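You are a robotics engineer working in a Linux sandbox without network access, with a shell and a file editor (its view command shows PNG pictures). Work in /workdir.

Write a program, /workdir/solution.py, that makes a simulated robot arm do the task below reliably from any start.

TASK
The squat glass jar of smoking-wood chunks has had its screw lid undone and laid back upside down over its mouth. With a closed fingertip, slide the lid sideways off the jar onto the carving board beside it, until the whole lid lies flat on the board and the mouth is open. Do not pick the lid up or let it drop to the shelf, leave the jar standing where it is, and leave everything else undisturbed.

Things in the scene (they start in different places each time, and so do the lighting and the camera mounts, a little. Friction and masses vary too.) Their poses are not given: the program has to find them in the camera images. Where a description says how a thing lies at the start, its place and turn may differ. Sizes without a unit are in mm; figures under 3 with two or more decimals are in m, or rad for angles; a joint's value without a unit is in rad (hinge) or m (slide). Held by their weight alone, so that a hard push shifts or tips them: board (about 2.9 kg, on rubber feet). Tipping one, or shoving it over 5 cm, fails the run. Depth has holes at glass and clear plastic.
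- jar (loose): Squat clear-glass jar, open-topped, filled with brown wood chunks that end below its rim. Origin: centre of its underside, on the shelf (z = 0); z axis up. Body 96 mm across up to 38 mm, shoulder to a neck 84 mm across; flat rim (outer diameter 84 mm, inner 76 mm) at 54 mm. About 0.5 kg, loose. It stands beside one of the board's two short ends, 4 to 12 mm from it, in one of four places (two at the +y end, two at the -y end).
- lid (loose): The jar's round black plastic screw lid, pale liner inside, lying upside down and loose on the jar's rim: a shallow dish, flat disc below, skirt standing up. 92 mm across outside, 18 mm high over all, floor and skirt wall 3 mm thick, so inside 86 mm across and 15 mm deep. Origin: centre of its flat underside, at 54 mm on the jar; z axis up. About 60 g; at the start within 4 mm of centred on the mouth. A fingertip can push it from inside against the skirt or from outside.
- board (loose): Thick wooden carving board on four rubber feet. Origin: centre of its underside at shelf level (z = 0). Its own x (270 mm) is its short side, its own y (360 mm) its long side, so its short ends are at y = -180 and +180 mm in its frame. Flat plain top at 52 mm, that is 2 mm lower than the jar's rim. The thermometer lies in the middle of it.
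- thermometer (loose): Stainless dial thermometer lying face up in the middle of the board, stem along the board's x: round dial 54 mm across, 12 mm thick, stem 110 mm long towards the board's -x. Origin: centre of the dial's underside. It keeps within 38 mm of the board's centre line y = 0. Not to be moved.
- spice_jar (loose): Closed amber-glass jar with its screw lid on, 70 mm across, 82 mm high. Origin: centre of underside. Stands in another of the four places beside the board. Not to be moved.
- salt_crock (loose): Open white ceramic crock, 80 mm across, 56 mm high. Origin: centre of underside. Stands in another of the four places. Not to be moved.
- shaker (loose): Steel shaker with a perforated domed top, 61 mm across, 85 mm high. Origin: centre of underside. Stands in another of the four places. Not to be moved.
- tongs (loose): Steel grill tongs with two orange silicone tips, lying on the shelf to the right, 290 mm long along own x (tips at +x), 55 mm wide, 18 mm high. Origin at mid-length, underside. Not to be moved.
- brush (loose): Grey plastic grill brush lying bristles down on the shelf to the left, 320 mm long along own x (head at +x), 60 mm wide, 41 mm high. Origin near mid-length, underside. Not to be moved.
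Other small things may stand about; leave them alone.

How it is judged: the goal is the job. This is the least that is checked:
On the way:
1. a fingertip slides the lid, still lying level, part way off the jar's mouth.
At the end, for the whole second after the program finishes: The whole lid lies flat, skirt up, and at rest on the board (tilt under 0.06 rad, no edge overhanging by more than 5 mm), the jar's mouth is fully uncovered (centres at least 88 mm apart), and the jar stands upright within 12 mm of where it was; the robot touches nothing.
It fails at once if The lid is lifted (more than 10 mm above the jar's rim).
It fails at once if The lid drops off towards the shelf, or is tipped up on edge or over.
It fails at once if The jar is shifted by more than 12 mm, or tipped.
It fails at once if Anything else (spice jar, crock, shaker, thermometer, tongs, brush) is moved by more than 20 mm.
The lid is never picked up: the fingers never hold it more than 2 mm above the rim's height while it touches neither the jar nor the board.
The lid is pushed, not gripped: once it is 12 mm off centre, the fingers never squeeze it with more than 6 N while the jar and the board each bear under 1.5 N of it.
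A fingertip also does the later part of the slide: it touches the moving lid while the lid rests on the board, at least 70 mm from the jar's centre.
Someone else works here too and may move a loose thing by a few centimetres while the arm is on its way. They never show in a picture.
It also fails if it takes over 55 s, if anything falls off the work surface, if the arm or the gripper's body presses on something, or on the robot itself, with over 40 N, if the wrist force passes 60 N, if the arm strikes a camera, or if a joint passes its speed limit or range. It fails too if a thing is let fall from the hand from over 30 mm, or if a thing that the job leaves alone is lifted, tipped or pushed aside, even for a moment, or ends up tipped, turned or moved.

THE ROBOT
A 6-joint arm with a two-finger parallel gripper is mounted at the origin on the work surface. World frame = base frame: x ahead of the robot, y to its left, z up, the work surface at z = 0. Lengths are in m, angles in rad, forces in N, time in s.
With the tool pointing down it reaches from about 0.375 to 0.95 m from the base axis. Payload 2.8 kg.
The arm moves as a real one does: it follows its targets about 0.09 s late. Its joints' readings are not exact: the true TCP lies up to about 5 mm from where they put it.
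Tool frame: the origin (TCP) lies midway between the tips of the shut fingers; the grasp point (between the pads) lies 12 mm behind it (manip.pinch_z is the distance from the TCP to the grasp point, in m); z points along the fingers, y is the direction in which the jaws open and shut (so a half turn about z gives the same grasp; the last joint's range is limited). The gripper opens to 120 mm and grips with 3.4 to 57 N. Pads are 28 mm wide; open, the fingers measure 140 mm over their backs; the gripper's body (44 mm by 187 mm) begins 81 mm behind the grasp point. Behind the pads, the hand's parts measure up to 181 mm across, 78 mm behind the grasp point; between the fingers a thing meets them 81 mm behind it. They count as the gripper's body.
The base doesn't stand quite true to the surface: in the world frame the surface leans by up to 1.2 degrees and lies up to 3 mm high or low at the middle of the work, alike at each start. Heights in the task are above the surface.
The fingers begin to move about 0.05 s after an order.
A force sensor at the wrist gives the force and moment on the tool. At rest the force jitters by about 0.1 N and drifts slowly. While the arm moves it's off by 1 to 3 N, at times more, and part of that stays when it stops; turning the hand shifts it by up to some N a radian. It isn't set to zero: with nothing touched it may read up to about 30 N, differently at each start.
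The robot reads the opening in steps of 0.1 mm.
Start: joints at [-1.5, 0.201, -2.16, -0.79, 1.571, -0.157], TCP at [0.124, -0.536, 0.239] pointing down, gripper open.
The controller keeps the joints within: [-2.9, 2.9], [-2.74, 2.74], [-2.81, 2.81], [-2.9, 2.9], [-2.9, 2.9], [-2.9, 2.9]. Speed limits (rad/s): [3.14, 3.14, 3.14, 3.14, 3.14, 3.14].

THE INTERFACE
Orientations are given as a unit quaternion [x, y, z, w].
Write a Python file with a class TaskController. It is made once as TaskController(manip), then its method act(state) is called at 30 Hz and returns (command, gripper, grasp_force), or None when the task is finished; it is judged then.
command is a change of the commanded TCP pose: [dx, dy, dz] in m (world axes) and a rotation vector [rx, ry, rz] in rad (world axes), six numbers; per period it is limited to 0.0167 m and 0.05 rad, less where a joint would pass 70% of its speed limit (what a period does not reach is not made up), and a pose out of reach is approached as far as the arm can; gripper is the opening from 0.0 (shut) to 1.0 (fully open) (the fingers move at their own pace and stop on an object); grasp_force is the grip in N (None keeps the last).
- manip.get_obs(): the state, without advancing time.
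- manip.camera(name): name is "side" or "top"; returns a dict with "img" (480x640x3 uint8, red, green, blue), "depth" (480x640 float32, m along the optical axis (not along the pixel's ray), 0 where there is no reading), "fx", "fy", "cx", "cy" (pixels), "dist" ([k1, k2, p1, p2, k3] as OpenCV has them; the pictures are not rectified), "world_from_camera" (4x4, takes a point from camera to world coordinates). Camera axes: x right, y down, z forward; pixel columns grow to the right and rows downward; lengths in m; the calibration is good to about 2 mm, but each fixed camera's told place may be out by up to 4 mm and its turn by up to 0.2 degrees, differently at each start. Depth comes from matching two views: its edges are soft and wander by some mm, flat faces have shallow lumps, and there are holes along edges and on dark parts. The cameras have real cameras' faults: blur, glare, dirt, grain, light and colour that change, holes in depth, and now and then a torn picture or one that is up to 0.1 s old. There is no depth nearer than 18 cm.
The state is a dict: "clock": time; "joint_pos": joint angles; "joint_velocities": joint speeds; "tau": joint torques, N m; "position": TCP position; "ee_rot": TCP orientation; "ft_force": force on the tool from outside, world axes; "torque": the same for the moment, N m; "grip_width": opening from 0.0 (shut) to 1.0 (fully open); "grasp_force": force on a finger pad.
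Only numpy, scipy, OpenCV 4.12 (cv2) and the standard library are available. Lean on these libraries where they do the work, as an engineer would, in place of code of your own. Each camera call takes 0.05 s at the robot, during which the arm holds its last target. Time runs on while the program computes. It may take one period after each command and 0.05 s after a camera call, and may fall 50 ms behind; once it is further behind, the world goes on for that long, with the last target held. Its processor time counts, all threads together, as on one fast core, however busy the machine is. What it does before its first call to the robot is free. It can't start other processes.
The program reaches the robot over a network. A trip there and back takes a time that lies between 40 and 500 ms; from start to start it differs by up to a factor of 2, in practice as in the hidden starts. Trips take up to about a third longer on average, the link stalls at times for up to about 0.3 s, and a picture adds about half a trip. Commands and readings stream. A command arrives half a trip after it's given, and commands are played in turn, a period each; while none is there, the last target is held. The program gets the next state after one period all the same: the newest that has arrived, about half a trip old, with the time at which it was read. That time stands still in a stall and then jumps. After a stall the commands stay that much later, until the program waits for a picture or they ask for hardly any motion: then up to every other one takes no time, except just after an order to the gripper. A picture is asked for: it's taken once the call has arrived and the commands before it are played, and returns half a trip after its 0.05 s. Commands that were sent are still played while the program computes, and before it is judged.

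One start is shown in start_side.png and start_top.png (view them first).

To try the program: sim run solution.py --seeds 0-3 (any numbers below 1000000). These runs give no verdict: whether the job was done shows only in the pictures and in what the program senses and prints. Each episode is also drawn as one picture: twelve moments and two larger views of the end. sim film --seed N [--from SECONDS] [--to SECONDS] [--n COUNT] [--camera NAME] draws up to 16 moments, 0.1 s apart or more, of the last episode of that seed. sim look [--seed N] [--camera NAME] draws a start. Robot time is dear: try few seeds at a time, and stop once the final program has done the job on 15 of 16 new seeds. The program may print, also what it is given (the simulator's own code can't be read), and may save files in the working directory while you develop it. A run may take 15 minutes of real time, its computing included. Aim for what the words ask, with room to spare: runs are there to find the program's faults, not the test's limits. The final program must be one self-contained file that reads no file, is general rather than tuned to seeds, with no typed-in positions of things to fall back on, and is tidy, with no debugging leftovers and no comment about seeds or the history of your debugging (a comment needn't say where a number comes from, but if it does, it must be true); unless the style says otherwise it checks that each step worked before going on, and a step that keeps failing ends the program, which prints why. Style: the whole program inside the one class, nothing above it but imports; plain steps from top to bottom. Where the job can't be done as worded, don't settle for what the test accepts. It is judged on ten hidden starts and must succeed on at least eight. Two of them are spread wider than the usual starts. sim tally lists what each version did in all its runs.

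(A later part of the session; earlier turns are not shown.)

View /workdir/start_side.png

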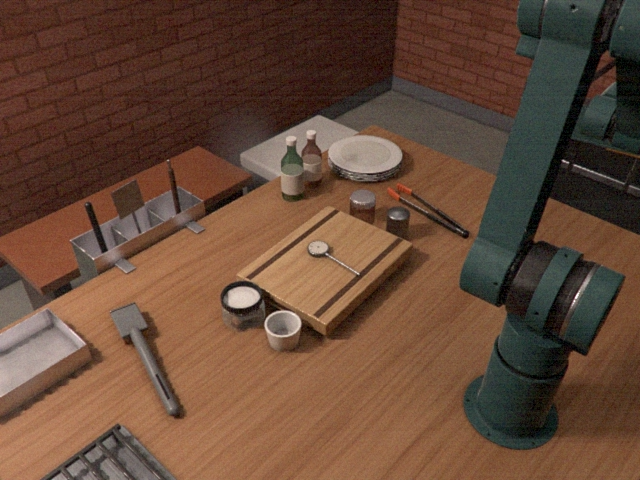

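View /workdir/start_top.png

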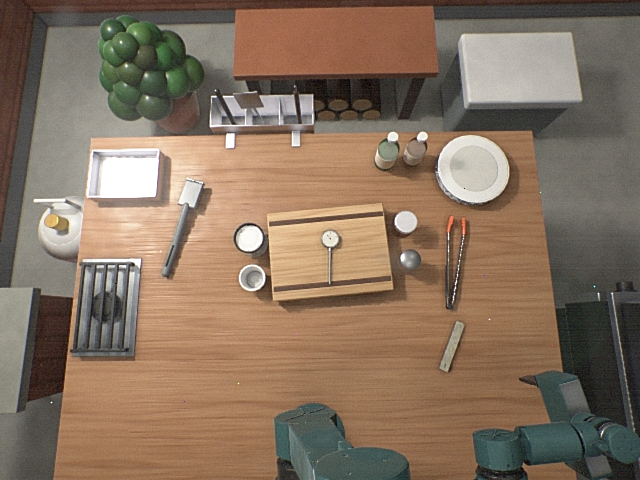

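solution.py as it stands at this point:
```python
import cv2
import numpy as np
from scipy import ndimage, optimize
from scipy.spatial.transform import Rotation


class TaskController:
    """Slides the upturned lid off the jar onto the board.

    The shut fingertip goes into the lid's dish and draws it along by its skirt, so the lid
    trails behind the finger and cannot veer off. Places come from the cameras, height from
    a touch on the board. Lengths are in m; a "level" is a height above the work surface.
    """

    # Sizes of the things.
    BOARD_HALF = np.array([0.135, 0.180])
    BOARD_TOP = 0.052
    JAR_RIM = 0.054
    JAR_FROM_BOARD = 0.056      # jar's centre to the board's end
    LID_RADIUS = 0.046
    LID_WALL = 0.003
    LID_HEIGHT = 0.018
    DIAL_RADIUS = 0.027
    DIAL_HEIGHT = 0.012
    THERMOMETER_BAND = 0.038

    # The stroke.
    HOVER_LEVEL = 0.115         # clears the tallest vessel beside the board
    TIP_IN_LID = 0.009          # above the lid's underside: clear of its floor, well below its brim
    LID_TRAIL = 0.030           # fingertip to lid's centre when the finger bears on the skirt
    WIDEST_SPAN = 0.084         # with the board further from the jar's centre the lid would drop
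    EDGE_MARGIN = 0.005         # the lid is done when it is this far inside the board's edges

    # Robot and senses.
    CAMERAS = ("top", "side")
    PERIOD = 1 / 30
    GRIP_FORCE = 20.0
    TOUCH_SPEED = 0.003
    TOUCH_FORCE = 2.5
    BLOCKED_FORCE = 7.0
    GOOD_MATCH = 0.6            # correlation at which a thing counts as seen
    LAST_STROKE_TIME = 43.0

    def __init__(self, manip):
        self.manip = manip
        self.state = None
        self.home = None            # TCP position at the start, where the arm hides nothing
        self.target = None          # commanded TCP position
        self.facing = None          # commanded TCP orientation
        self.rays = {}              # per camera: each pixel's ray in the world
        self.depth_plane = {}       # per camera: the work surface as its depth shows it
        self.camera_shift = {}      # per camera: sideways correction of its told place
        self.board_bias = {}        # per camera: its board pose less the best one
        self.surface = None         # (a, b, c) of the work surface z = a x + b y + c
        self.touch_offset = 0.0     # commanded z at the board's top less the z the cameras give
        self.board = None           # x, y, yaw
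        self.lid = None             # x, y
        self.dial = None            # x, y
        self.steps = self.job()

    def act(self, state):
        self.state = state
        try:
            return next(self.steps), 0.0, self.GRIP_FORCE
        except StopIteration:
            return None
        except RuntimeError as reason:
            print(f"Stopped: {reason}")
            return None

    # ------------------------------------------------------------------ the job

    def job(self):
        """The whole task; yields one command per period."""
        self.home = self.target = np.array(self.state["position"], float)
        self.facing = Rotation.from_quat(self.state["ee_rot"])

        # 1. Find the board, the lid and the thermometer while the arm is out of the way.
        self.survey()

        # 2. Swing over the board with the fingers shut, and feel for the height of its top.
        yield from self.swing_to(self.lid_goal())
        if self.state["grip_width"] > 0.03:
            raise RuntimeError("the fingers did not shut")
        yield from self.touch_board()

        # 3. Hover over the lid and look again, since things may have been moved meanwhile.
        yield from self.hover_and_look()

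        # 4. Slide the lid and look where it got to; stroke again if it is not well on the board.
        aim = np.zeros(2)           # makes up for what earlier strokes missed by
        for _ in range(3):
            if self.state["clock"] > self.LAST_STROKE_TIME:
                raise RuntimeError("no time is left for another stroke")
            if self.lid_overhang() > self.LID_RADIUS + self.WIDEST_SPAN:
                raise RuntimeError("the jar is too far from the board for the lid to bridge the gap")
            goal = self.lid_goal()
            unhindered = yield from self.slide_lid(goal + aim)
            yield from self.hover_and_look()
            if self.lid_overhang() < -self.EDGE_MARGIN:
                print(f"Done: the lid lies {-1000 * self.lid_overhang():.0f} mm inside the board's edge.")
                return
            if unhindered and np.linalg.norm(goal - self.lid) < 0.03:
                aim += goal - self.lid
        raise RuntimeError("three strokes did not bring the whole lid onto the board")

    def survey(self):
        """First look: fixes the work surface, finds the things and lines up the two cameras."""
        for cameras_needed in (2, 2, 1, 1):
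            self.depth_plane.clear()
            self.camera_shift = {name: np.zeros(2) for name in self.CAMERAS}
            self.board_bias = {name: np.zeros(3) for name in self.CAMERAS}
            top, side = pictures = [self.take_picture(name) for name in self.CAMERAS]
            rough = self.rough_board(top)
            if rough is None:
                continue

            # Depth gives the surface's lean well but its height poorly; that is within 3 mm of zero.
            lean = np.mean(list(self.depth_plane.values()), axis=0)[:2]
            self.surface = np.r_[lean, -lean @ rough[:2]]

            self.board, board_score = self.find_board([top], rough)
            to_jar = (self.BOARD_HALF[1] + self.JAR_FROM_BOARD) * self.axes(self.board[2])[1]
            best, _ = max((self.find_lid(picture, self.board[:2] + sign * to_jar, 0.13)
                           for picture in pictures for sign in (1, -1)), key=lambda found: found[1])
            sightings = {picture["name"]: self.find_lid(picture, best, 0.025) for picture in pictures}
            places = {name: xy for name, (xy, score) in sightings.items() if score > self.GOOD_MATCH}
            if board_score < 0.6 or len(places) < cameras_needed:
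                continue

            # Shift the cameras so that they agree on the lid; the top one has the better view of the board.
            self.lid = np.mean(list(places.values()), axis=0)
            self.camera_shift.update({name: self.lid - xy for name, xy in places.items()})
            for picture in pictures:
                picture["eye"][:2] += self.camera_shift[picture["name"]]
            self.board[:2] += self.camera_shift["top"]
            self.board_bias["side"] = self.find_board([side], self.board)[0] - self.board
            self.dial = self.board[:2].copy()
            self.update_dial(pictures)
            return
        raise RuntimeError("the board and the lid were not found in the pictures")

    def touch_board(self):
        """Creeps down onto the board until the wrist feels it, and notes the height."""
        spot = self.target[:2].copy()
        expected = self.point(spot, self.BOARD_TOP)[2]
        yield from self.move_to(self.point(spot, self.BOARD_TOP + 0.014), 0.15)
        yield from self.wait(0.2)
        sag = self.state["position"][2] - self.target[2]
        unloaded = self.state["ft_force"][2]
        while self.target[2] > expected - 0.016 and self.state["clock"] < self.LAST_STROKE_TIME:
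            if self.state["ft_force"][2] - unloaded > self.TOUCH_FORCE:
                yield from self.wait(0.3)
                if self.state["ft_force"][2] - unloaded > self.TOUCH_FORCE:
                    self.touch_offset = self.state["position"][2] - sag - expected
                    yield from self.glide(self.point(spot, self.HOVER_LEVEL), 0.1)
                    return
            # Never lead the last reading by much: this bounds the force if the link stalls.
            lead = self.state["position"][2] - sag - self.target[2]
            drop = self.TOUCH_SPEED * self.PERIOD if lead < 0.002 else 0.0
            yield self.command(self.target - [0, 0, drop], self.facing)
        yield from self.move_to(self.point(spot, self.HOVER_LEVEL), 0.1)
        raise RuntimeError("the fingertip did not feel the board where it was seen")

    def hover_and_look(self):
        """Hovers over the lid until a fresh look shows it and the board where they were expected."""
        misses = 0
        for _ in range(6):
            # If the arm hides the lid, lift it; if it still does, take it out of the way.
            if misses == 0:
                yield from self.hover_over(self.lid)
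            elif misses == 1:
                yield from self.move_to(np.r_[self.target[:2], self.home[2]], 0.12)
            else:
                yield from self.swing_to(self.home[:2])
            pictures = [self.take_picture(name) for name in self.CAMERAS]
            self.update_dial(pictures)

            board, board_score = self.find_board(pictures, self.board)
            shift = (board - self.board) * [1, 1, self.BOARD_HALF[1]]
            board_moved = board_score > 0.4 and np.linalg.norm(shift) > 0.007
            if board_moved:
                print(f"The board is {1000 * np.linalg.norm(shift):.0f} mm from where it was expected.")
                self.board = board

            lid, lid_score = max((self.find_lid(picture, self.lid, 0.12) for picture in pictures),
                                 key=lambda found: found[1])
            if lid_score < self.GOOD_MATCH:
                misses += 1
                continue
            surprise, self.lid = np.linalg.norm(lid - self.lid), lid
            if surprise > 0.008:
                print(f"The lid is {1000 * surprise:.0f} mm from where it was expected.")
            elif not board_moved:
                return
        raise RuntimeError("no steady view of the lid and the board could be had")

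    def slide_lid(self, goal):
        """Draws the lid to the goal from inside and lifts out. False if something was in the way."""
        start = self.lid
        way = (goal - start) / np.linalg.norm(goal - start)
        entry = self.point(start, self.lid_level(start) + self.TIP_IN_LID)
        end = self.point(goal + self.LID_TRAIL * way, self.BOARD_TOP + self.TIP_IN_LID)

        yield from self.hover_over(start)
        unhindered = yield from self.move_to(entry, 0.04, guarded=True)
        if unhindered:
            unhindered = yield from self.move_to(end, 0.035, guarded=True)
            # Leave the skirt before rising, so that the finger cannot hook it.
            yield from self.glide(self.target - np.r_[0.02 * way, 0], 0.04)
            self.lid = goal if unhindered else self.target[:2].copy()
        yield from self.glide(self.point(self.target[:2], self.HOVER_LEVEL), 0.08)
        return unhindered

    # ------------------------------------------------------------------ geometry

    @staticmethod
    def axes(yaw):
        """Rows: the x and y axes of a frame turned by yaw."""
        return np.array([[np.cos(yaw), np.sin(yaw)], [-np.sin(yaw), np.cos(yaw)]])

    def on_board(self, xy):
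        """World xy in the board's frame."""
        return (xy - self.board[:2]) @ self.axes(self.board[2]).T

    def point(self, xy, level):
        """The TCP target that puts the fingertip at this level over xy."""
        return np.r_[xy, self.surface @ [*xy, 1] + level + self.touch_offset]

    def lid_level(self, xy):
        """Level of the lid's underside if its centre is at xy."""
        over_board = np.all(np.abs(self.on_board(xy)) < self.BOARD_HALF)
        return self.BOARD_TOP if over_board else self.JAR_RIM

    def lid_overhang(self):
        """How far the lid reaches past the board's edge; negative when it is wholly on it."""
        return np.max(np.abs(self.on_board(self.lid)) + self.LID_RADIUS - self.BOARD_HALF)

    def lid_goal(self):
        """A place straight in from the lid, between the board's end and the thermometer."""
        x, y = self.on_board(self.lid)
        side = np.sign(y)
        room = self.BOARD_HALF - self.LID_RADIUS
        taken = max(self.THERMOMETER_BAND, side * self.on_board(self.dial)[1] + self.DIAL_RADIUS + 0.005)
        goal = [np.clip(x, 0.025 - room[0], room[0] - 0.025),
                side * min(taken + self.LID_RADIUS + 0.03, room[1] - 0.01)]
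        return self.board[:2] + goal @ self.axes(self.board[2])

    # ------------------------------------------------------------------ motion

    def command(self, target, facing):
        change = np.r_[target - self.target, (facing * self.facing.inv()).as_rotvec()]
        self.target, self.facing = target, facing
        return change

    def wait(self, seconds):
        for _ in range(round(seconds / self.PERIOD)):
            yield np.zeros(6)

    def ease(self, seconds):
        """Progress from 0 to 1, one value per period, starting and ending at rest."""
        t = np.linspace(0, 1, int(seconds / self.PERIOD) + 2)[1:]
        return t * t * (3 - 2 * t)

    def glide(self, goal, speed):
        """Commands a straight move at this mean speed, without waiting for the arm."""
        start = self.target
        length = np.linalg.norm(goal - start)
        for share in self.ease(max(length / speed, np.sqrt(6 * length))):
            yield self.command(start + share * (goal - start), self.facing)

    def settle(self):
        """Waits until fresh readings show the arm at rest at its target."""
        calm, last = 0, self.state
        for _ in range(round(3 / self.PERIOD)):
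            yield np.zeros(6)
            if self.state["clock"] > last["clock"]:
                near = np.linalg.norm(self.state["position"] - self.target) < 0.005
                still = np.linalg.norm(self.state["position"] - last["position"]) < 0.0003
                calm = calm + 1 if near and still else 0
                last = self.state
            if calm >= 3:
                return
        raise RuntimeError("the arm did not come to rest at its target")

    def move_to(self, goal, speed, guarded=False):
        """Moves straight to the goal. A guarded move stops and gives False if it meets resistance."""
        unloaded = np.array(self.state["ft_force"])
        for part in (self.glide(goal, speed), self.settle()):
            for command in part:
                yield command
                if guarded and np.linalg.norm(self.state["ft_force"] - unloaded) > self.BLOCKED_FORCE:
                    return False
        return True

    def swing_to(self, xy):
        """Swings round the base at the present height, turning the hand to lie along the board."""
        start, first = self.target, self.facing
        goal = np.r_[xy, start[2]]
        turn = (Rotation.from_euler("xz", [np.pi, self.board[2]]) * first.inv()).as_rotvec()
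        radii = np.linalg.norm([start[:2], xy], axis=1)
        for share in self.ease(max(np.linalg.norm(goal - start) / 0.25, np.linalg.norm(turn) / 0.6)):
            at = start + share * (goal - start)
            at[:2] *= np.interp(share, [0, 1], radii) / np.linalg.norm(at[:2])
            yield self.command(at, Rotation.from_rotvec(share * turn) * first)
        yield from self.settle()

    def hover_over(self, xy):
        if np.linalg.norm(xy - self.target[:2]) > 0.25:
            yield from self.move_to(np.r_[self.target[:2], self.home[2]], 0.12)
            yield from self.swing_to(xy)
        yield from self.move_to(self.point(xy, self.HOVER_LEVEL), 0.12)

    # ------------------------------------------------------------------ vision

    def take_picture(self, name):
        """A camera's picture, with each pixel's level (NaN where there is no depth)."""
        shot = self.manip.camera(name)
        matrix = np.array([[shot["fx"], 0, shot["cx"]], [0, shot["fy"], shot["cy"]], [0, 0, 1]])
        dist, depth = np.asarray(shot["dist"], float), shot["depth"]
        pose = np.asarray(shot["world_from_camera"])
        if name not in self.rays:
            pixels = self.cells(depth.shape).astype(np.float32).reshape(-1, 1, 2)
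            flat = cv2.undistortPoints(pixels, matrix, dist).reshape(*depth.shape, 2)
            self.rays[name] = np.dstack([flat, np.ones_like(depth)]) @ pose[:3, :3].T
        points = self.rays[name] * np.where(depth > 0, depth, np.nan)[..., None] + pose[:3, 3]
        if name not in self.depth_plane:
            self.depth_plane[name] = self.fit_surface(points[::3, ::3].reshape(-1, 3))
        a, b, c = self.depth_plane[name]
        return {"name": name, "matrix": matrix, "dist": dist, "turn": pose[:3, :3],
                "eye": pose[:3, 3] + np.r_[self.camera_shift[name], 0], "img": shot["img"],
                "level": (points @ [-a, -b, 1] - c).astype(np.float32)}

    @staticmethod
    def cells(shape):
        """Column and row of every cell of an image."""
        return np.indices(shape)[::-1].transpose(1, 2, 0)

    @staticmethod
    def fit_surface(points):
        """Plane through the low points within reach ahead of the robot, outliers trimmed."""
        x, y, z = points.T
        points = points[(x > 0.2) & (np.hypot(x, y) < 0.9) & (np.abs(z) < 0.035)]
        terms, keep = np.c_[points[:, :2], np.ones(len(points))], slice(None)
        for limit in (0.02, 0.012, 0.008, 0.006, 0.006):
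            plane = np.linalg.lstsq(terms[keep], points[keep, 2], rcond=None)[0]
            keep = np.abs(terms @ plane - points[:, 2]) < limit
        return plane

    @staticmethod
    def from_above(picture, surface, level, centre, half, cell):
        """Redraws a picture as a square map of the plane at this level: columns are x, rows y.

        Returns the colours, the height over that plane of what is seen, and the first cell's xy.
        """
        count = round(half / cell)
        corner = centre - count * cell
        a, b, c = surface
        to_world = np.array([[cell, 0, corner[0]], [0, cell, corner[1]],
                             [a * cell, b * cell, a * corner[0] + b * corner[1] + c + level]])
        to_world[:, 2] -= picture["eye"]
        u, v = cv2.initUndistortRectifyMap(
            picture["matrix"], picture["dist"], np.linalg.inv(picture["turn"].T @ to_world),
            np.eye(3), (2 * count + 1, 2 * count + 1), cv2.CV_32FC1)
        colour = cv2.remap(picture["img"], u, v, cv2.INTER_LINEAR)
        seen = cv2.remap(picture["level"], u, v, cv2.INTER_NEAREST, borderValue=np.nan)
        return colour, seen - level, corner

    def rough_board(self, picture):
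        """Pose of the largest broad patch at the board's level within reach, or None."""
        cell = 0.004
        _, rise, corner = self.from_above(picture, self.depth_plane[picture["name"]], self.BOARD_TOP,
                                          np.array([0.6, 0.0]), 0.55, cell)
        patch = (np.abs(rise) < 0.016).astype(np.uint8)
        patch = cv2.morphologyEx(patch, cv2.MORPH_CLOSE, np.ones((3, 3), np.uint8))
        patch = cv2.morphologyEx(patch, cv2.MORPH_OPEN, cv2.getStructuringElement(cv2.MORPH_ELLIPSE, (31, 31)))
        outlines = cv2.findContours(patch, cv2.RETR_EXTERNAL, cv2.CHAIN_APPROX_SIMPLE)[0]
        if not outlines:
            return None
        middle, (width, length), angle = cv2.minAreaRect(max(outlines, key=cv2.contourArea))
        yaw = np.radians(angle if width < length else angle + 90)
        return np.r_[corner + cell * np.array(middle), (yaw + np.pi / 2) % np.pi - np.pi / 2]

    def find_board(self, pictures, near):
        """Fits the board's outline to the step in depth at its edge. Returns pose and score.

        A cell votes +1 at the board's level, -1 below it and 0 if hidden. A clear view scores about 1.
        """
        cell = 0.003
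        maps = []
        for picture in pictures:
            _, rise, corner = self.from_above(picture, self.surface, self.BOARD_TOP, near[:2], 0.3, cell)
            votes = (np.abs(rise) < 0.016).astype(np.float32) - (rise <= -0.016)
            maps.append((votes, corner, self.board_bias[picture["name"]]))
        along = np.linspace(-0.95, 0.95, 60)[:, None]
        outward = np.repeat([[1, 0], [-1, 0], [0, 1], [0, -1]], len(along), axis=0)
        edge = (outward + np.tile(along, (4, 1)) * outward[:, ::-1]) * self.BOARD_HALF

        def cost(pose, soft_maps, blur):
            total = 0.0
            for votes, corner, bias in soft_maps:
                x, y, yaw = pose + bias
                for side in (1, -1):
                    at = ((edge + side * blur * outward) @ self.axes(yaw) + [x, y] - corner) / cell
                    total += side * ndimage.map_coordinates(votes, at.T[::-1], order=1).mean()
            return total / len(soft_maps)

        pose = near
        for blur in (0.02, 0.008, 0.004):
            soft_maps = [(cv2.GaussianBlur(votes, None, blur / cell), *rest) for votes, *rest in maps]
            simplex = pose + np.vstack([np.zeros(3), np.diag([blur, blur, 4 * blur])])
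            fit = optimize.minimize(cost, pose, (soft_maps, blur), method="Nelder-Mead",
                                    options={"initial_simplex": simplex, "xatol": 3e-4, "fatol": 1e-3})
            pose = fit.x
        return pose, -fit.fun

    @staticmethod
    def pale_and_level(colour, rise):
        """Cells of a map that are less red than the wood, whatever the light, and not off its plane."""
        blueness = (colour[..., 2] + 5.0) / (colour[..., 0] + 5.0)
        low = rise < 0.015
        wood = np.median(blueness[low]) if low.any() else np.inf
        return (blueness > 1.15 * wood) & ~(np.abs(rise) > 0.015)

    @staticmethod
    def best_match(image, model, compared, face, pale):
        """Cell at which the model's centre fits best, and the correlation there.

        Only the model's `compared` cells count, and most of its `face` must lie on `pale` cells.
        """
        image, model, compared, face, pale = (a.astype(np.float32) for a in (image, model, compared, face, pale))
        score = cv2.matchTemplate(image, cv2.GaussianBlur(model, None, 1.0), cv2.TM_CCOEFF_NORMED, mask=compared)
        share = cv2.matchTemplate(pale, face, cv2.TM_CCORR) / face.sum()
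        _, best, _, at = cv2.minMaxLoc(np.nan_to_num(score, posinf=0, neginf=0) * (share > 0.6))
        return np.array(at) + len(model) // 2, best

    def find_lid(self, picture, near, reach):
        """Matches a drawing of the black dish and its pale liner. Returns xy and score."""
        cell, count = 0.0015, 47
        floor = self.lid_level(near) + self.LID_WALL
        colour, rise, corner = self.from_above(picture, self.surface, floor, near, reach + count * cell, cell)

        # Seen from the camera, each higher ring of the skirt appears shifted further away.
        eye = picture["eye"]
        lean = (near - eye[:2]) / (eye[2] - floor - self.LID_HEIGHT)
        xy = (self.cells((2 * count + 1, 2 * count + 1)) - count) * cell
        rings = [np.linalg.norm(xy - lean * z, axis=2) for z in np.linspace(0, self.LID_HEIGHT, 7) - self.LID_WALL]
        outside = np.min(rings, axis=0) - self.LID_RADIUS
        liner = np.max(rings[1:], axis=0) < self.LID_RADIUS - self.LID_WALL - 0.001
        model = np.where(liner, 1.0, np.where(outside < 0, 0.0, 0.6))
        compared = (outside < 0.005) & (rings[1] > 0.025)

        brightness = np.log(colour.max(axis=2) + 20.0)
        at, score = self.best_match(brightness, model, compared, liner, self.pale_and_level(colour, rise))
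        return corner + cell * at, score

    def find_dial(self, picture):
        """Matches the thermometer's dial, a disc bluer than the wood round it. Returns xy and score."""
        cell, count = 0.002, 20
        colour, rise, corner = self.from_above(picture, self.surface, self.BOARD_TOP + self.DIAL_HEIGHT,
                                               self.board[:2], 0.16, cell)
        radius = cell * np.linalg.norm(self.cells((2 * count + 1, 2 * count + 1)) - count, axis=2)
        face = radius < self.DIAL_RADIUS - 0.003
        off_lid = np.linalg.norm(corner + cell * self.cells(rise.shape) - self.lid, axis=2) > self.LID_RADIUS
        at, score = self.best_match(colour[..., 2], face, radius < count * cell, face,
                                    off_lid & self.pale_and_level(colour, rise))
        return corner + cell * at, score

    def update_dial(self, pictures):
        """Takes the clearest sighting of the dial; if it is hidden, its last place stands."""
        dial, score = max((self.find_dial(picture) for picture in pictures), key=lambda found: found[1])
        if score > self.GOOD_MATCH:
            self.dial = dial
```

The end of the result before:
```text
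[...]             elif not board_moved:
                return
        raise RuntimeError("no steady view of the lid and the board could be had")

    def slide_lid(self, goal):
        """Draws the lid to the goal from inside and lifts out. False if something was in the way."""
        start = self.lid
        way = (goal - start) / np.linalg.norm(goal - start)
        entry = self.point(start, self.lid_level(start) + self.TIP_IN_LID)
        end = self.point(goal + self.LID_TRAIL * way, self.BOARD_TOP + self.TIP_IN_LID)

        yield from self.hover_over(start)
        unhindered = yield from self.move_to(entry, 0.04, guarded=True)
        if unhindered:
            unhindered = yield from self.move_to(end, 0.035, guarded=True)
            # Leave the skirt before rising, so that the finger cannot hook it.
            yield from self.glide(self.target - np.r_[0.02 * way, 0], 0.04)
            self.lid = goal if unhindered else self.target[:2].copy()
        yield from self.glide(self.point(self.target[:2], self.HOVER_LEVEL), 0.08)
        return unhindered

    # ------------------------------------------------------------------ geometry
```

```bash
cd /workdir; python3 - <<'E'
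s=open('solution.py').read()
def rep(a,b):
    global s
    assert s.count(a)==1,a
    s=s.replace(a,b)
rep('''                yield from self.wait(0.3)
                if self.state["ft_force"][2] - unloaded > self.TOUCH_FORCE:
''','''                # A real touch keeps building up as the arm catches up; sensor drift does not.
                yield from self.wait(0.3)
                if self.state["ft_force"][2] - unloaded > 2 * self.TOUCH_FORCE:
''')
rep('''0.1)
                    return
''','''0.1)
                    return
                unloaded = self.state["ft_force"][2]
''')
rep("if lead < 0.002 else","if lead < 0.0025 else")
open('solution.py','w').write(s)
E
cat > sheet.py <<'E'
import cv2,glob,sys,numpy as np
out=[]
for s in sys.argv[1:]:
    f=sorted(glob.glob(f'pics/film_*_{s}.png'),key=lambda x:int(x.split('_')[1]))[-1]; a=cv2.imread(f)
    first=cv2.resize(a[60:185,80:240],(480,375),interpolation=cv2.INTER_CUBIC)
    end=cv2.resize(a[675+120:675+370,600+160:600+480],(480,375),interpolation=cv2.INTER_CUBIC)
    top=cv2.resize(a[675+100:675+350,140:460],(480,375),interpolation=cv2.INTER_CUBIC)
    r=np.hstack([first,end,top]); cv2.putText(r,s,(5,25),0,.9,(0,255,255),2); out.append(r)
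cv2.imwrite('pics/sheet.png',np.vstack(out))
E
sim run solution.py --seeds 100-103 | grep -v drawn; python3 sheet.py 100 101 102 103
```

View /workdir/pics/sheet.png

```text
seed 100: ran (23.53 s, 0.11 s of it while the program computed)
  peaks (forces smoothed over 0.04 s; joint_speed as a share of its limit): {'wrist_N': 13.13, 'joint_speed': 0.28}
  printed:
    Done: the lid lies 18 mm inside the board's edge.
seed 101: ran (24.86 s, 0.27 s of it while the program computed)
  peaks (forces smoothed over 0.04 s; joint_speed as a share of its limit): {'wrist_N': 22.76, 'joint_speed': 0.26}
  printed:
    Done: the lid lies 18 mm inside the board's edge.
seed 102: ran (8.26 s, 0.11 s of it while the program computed)
  peaks (forces smoothed over 0.04 s; joint_speed as a share of its limit): {'wrist_N': 1.32, 'joint_speed': 0.29}
  printed:
    Stopped: the arm did not come to rest at its target
seed 103: ran (24.66 s, 0.09 s of it while the program computed)
  peaks (forces smoothed over 0.04 s; joint_speed as a share of its limit): {'wrist_N': 15.31, 'joint_speed': 0.25}
  printed:
    Done: the lid lies 23 mm inside the board's edge.
4 run
```

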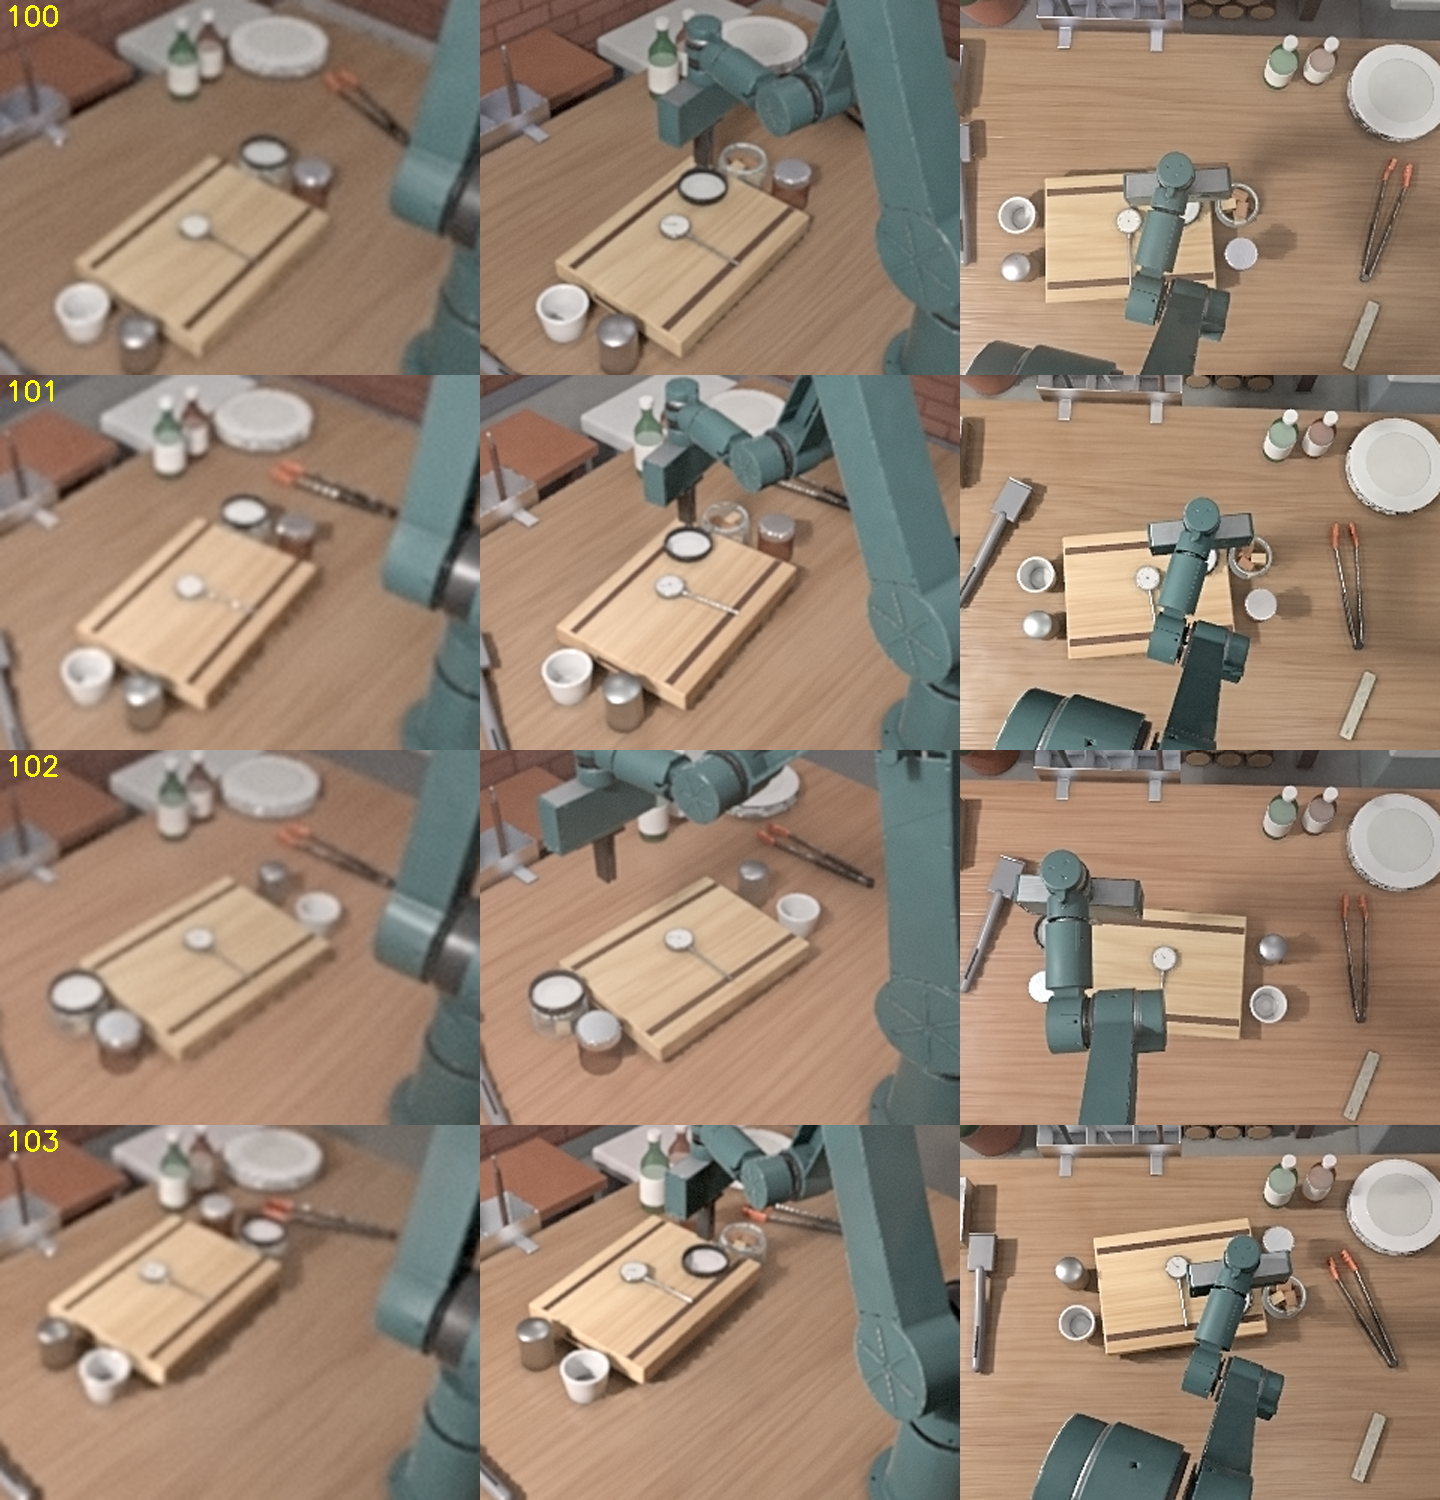

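```bash
cd /workdir; python3 - <<'E'
s=open('solution.py').read()
def between(a,b,new):
    global s
    i=s.index(a); j=s.index(b,i); s=s[:i]+new+s[j:]
between('    def settle(self):','    def move_to','''    def settle(self):
        """Waits until fresh readings show the arm at rest at its target, making up any shortfall."""
        goal = self.target
        for _ in range(2):
            calm, last = 0, self.state
            for _ in range(round(2.5 / self.PERIOD)):
                yield np.zeros(6)
                if self.state["clock"] > last["clock"]:
                    near = np.linalg.norm(self.state["position"] - goal) < 0.005
                    still = np.linalg.norm(self.state["position"] - last["position"]) < 0.0003
                    calm = calm + 1 if near and still else 0
                    last = self.state
                if calm >= 3:
                    return
            self.target = np.array(self.state["position"], float)
            yield from self.glide(goal, 0.05)
        raise RuntimeError("the arm did not come to rest at its target")

''')
between('        start, first = self.target, self.facing','        yield from self.settle()\n\n    def hover_over','''        start, first = self.target, self.facing
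        turn = (Rotation.from_euler("xz", [np.pi, self.board[2]]) * first.inv()).as_rotvec()
        radii = np.hypot(*start[:2]), np.hypot(*xy)
        bearings = np.arctan2(start[1], start[0]), np.arctan2(xy[1], xy[0])
        arc = np.hypot(max(radii) * (bearings[1] - bearings[0]), radii[1] - radii[0])
        for share in self.ease(max(arc / 0.27, np.linalg.norm(turn) / 0.6)):
            radius, bearing = np.interp(share, [0, 1], radii), np.interp(share, [0, 1], bearings)
            at = np.array([radius * np.cos(bearing), radius * np.sin(bearing), start[2]])
            yield self.command(at, Rotation.from_rotvec(share * turn) * first)
''')
open('solution.py','w').write(s)
E
python3 - <<'E'
import numpy as np
from scipy.spatial.transform import Rotation as R
import sys; sys.path.insert(0,'/workdir')
from solution import TaskController as T
w=[0,0]
for x in(.38,.55,.78):
  for y in(-.4,0,.4):
    for yaw in(-.5,0,.5):
        p=T(None); p.target=np.array([.124,-.535,.237]); p.facing=R.from_quat([.783,-.622,0,0]); p.board=np.array([0,0,yaw]); p.settle=lambda:iter(())
        c=np.array(list(p.swing_to(np.array([x,y]))))
        w=np.maximum(w,[np.linalg.norm(c[:,:3],axis=1).max(),np.linalg.norm(c[:,3:],axis=1).max()])
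print('largest step',w)
E
sim run solution.py --seeds 102 | grep -v drawn;  sim run solution.py --seeds 200-203 | grep -v drawn; python3 sheet.py 102 200 201 202 203
```

View /workdir/pics/sheet.png

```text
largest step [0.01337221 0.02971837]
seed 102: ran (25.35 s, 0.09 s of it while the program computed)
  peaks (forces smoothed over 0.04 s; joint_speed as a share of its limit): {'wrist_N': 20.94, 'joint_speed': 0.22}
  printed:
    Done: the lid lies 20 mm inside the board's edge.
1 run
seed 200: ran (24.97 s, 0.08 s of it while the program computed)
  peaks (forces smoothed over 0.04 s; joint_speed as a share of its limit): {'wrist_N': 14.67, 'joint_speed': 0.26}
  printed:
    Done: the lid lies 20 mm inside the board's edge.
seed 201: ran (24.6 s, 0.25 s of it while the program computed)
  peaks (forces smoothed over 0.04 s; joint_speed as a share of its limit): {'wrist_N': 13.96, 'joint_speed': 0.29}
  printed:
    Done: the lid lies 17 mm inside the board's edge.
seed 202: ran (24.4 s, 0.06 s of it while the program computed)
  peaks (forces smoothed over 0.04 s; joint_speed as a share of its limit): {'wrist_N': 15.93, 'joint_speed': 0.21}
  printed:
    Done: the lid lies 23 mm inside the board's edge.
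seed 203: ran (24.81 s, 0.07 s of it while the program computed)
  peaks (forces smoothed over 0.04 s; joint_speed as a share of its limit): {'wrist_N': 17.0, 'joint_speed': 0.23}
  printed:
    Done: the lid lies 17 mm inside the board's edge.
4 run
```

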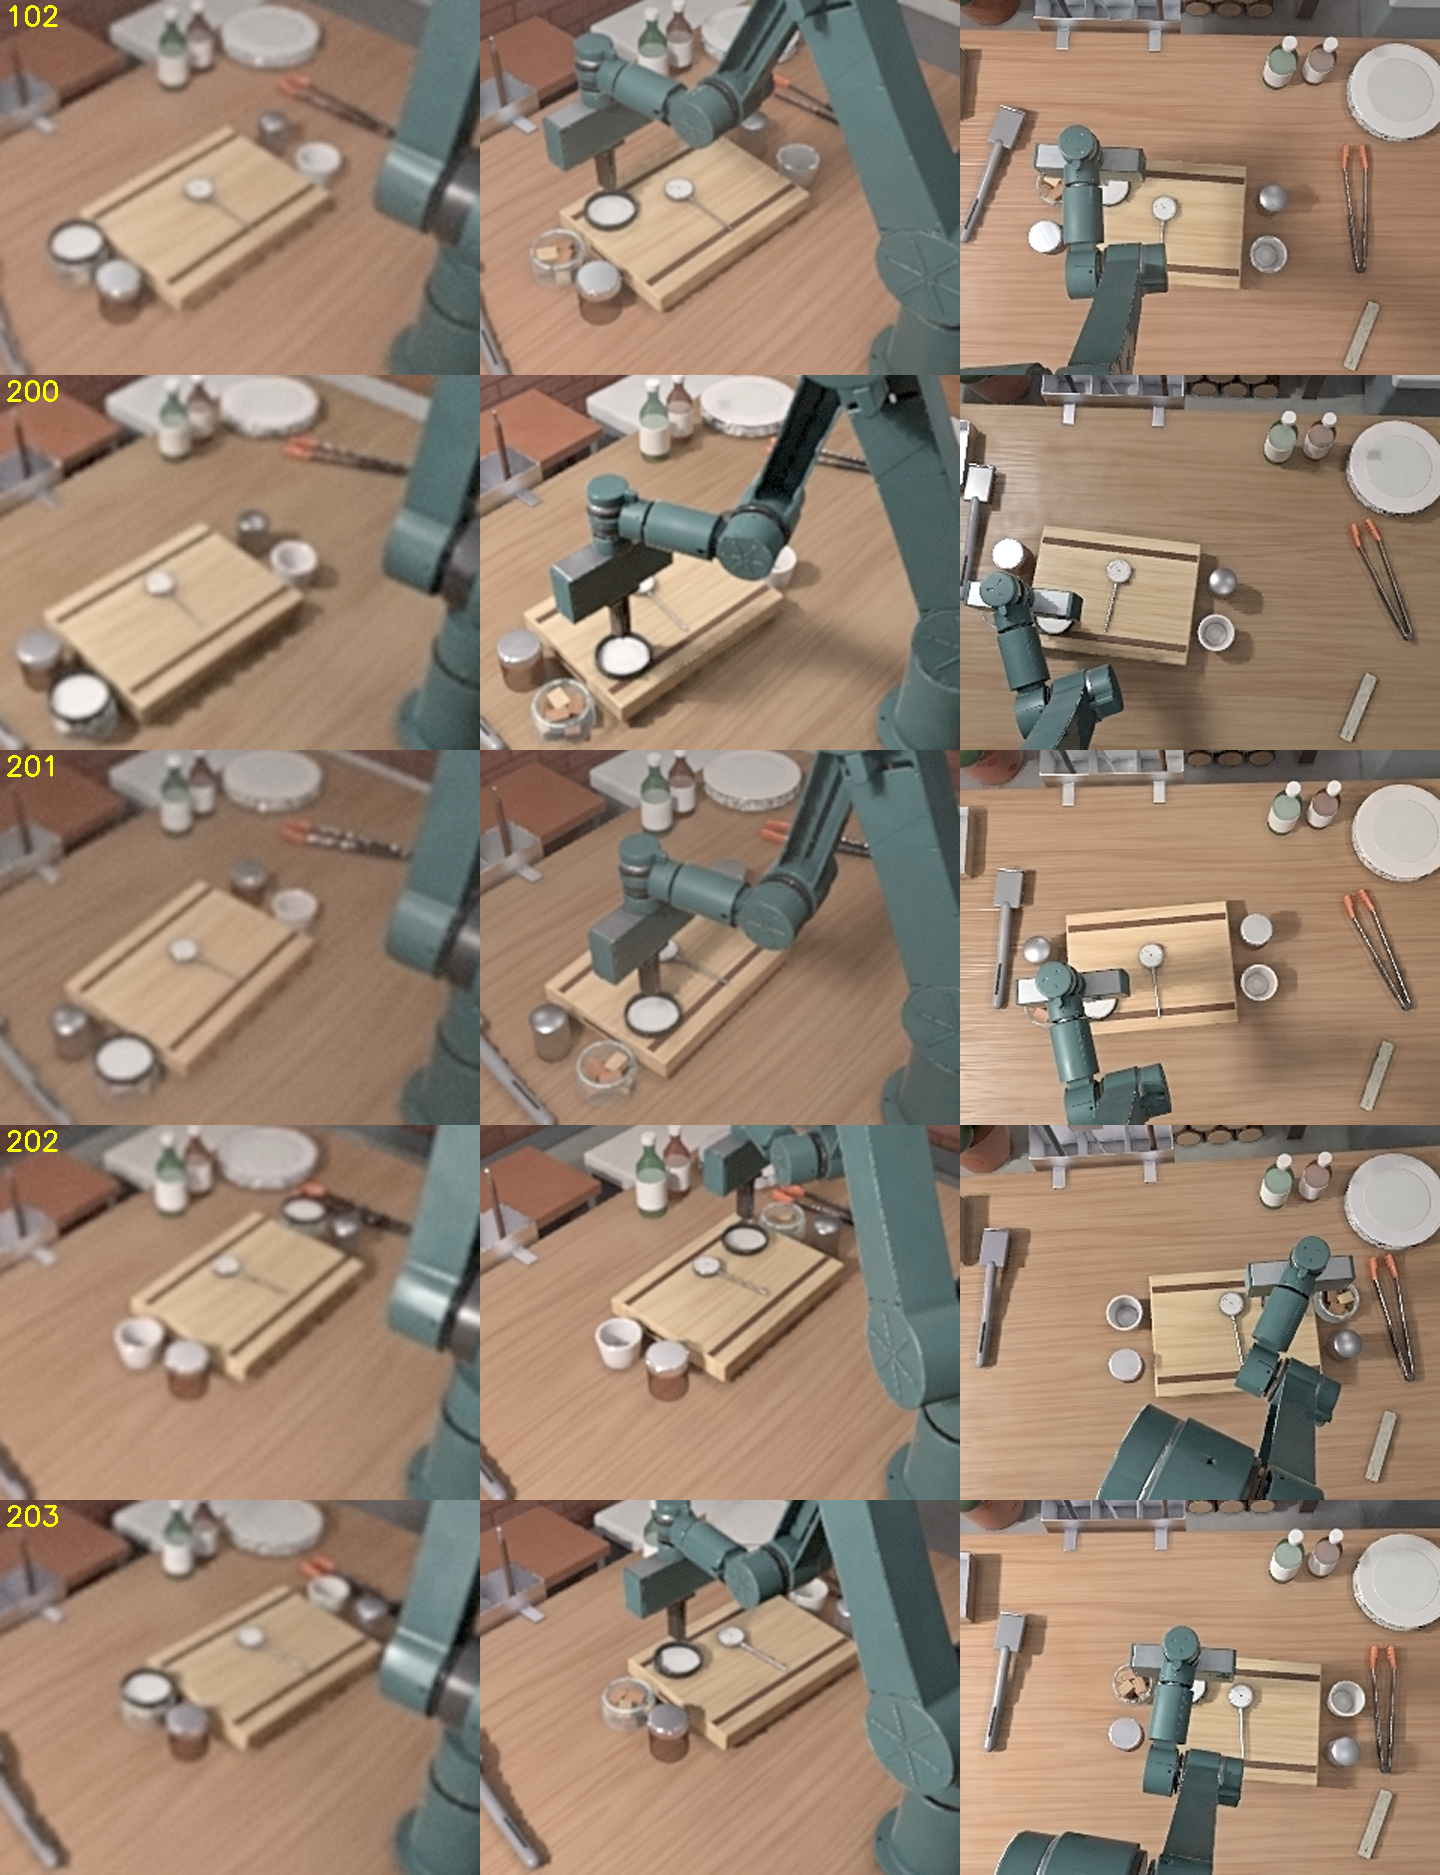

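```bash
cd /workdir; sim run solution.py --seeds 204-207 | grep -v drawn; python3 sheet.py 204 205 206 207
```

View /workdir/pics/sheet.png

```text
seed 204: ran (24.41 s, 0.12 s of it while the program computed)
  peaks (forces smoothed over 0.04 s; joint_speed as a share of its limit): {'wrist_N': 19.96, 'joint_speed': 0.23}
  printed:
    Done: the lid lies 20 mm inside the board's edge.
seed 205: ran (25.86 s, 0.07 s of it while the program computed)
  peaks (forces smoothed over 0.04 s; joint_speed as a share of its limit): {'wrist_N': 16.03, 'joint_speed': 0.23}
  printed:
    Done: the lid lies 16 mm inside the board's edge.
seed 206: ran (24.78 s, 0.08 s of it while the program computed)
  peaks (forces smoothed over 0.04 s; joint_speed as a share of its limit): {'wrist_N': 18.69, 'joint_speed': 0.21}
  printed:
    Done: the lid lies 22 mm inside the board's edge.
seed 207: ran (24.28 s, 0.07 s of it while the program computed)
  peaks (forces smoothed over 0.04 s; joint_speed as a share of its limit): {'wrist_N': 16.4, 'joint_speed': 0.28}
  printed:
    Done: the lid lies 14 mm inside the board's edge.
4 run
```

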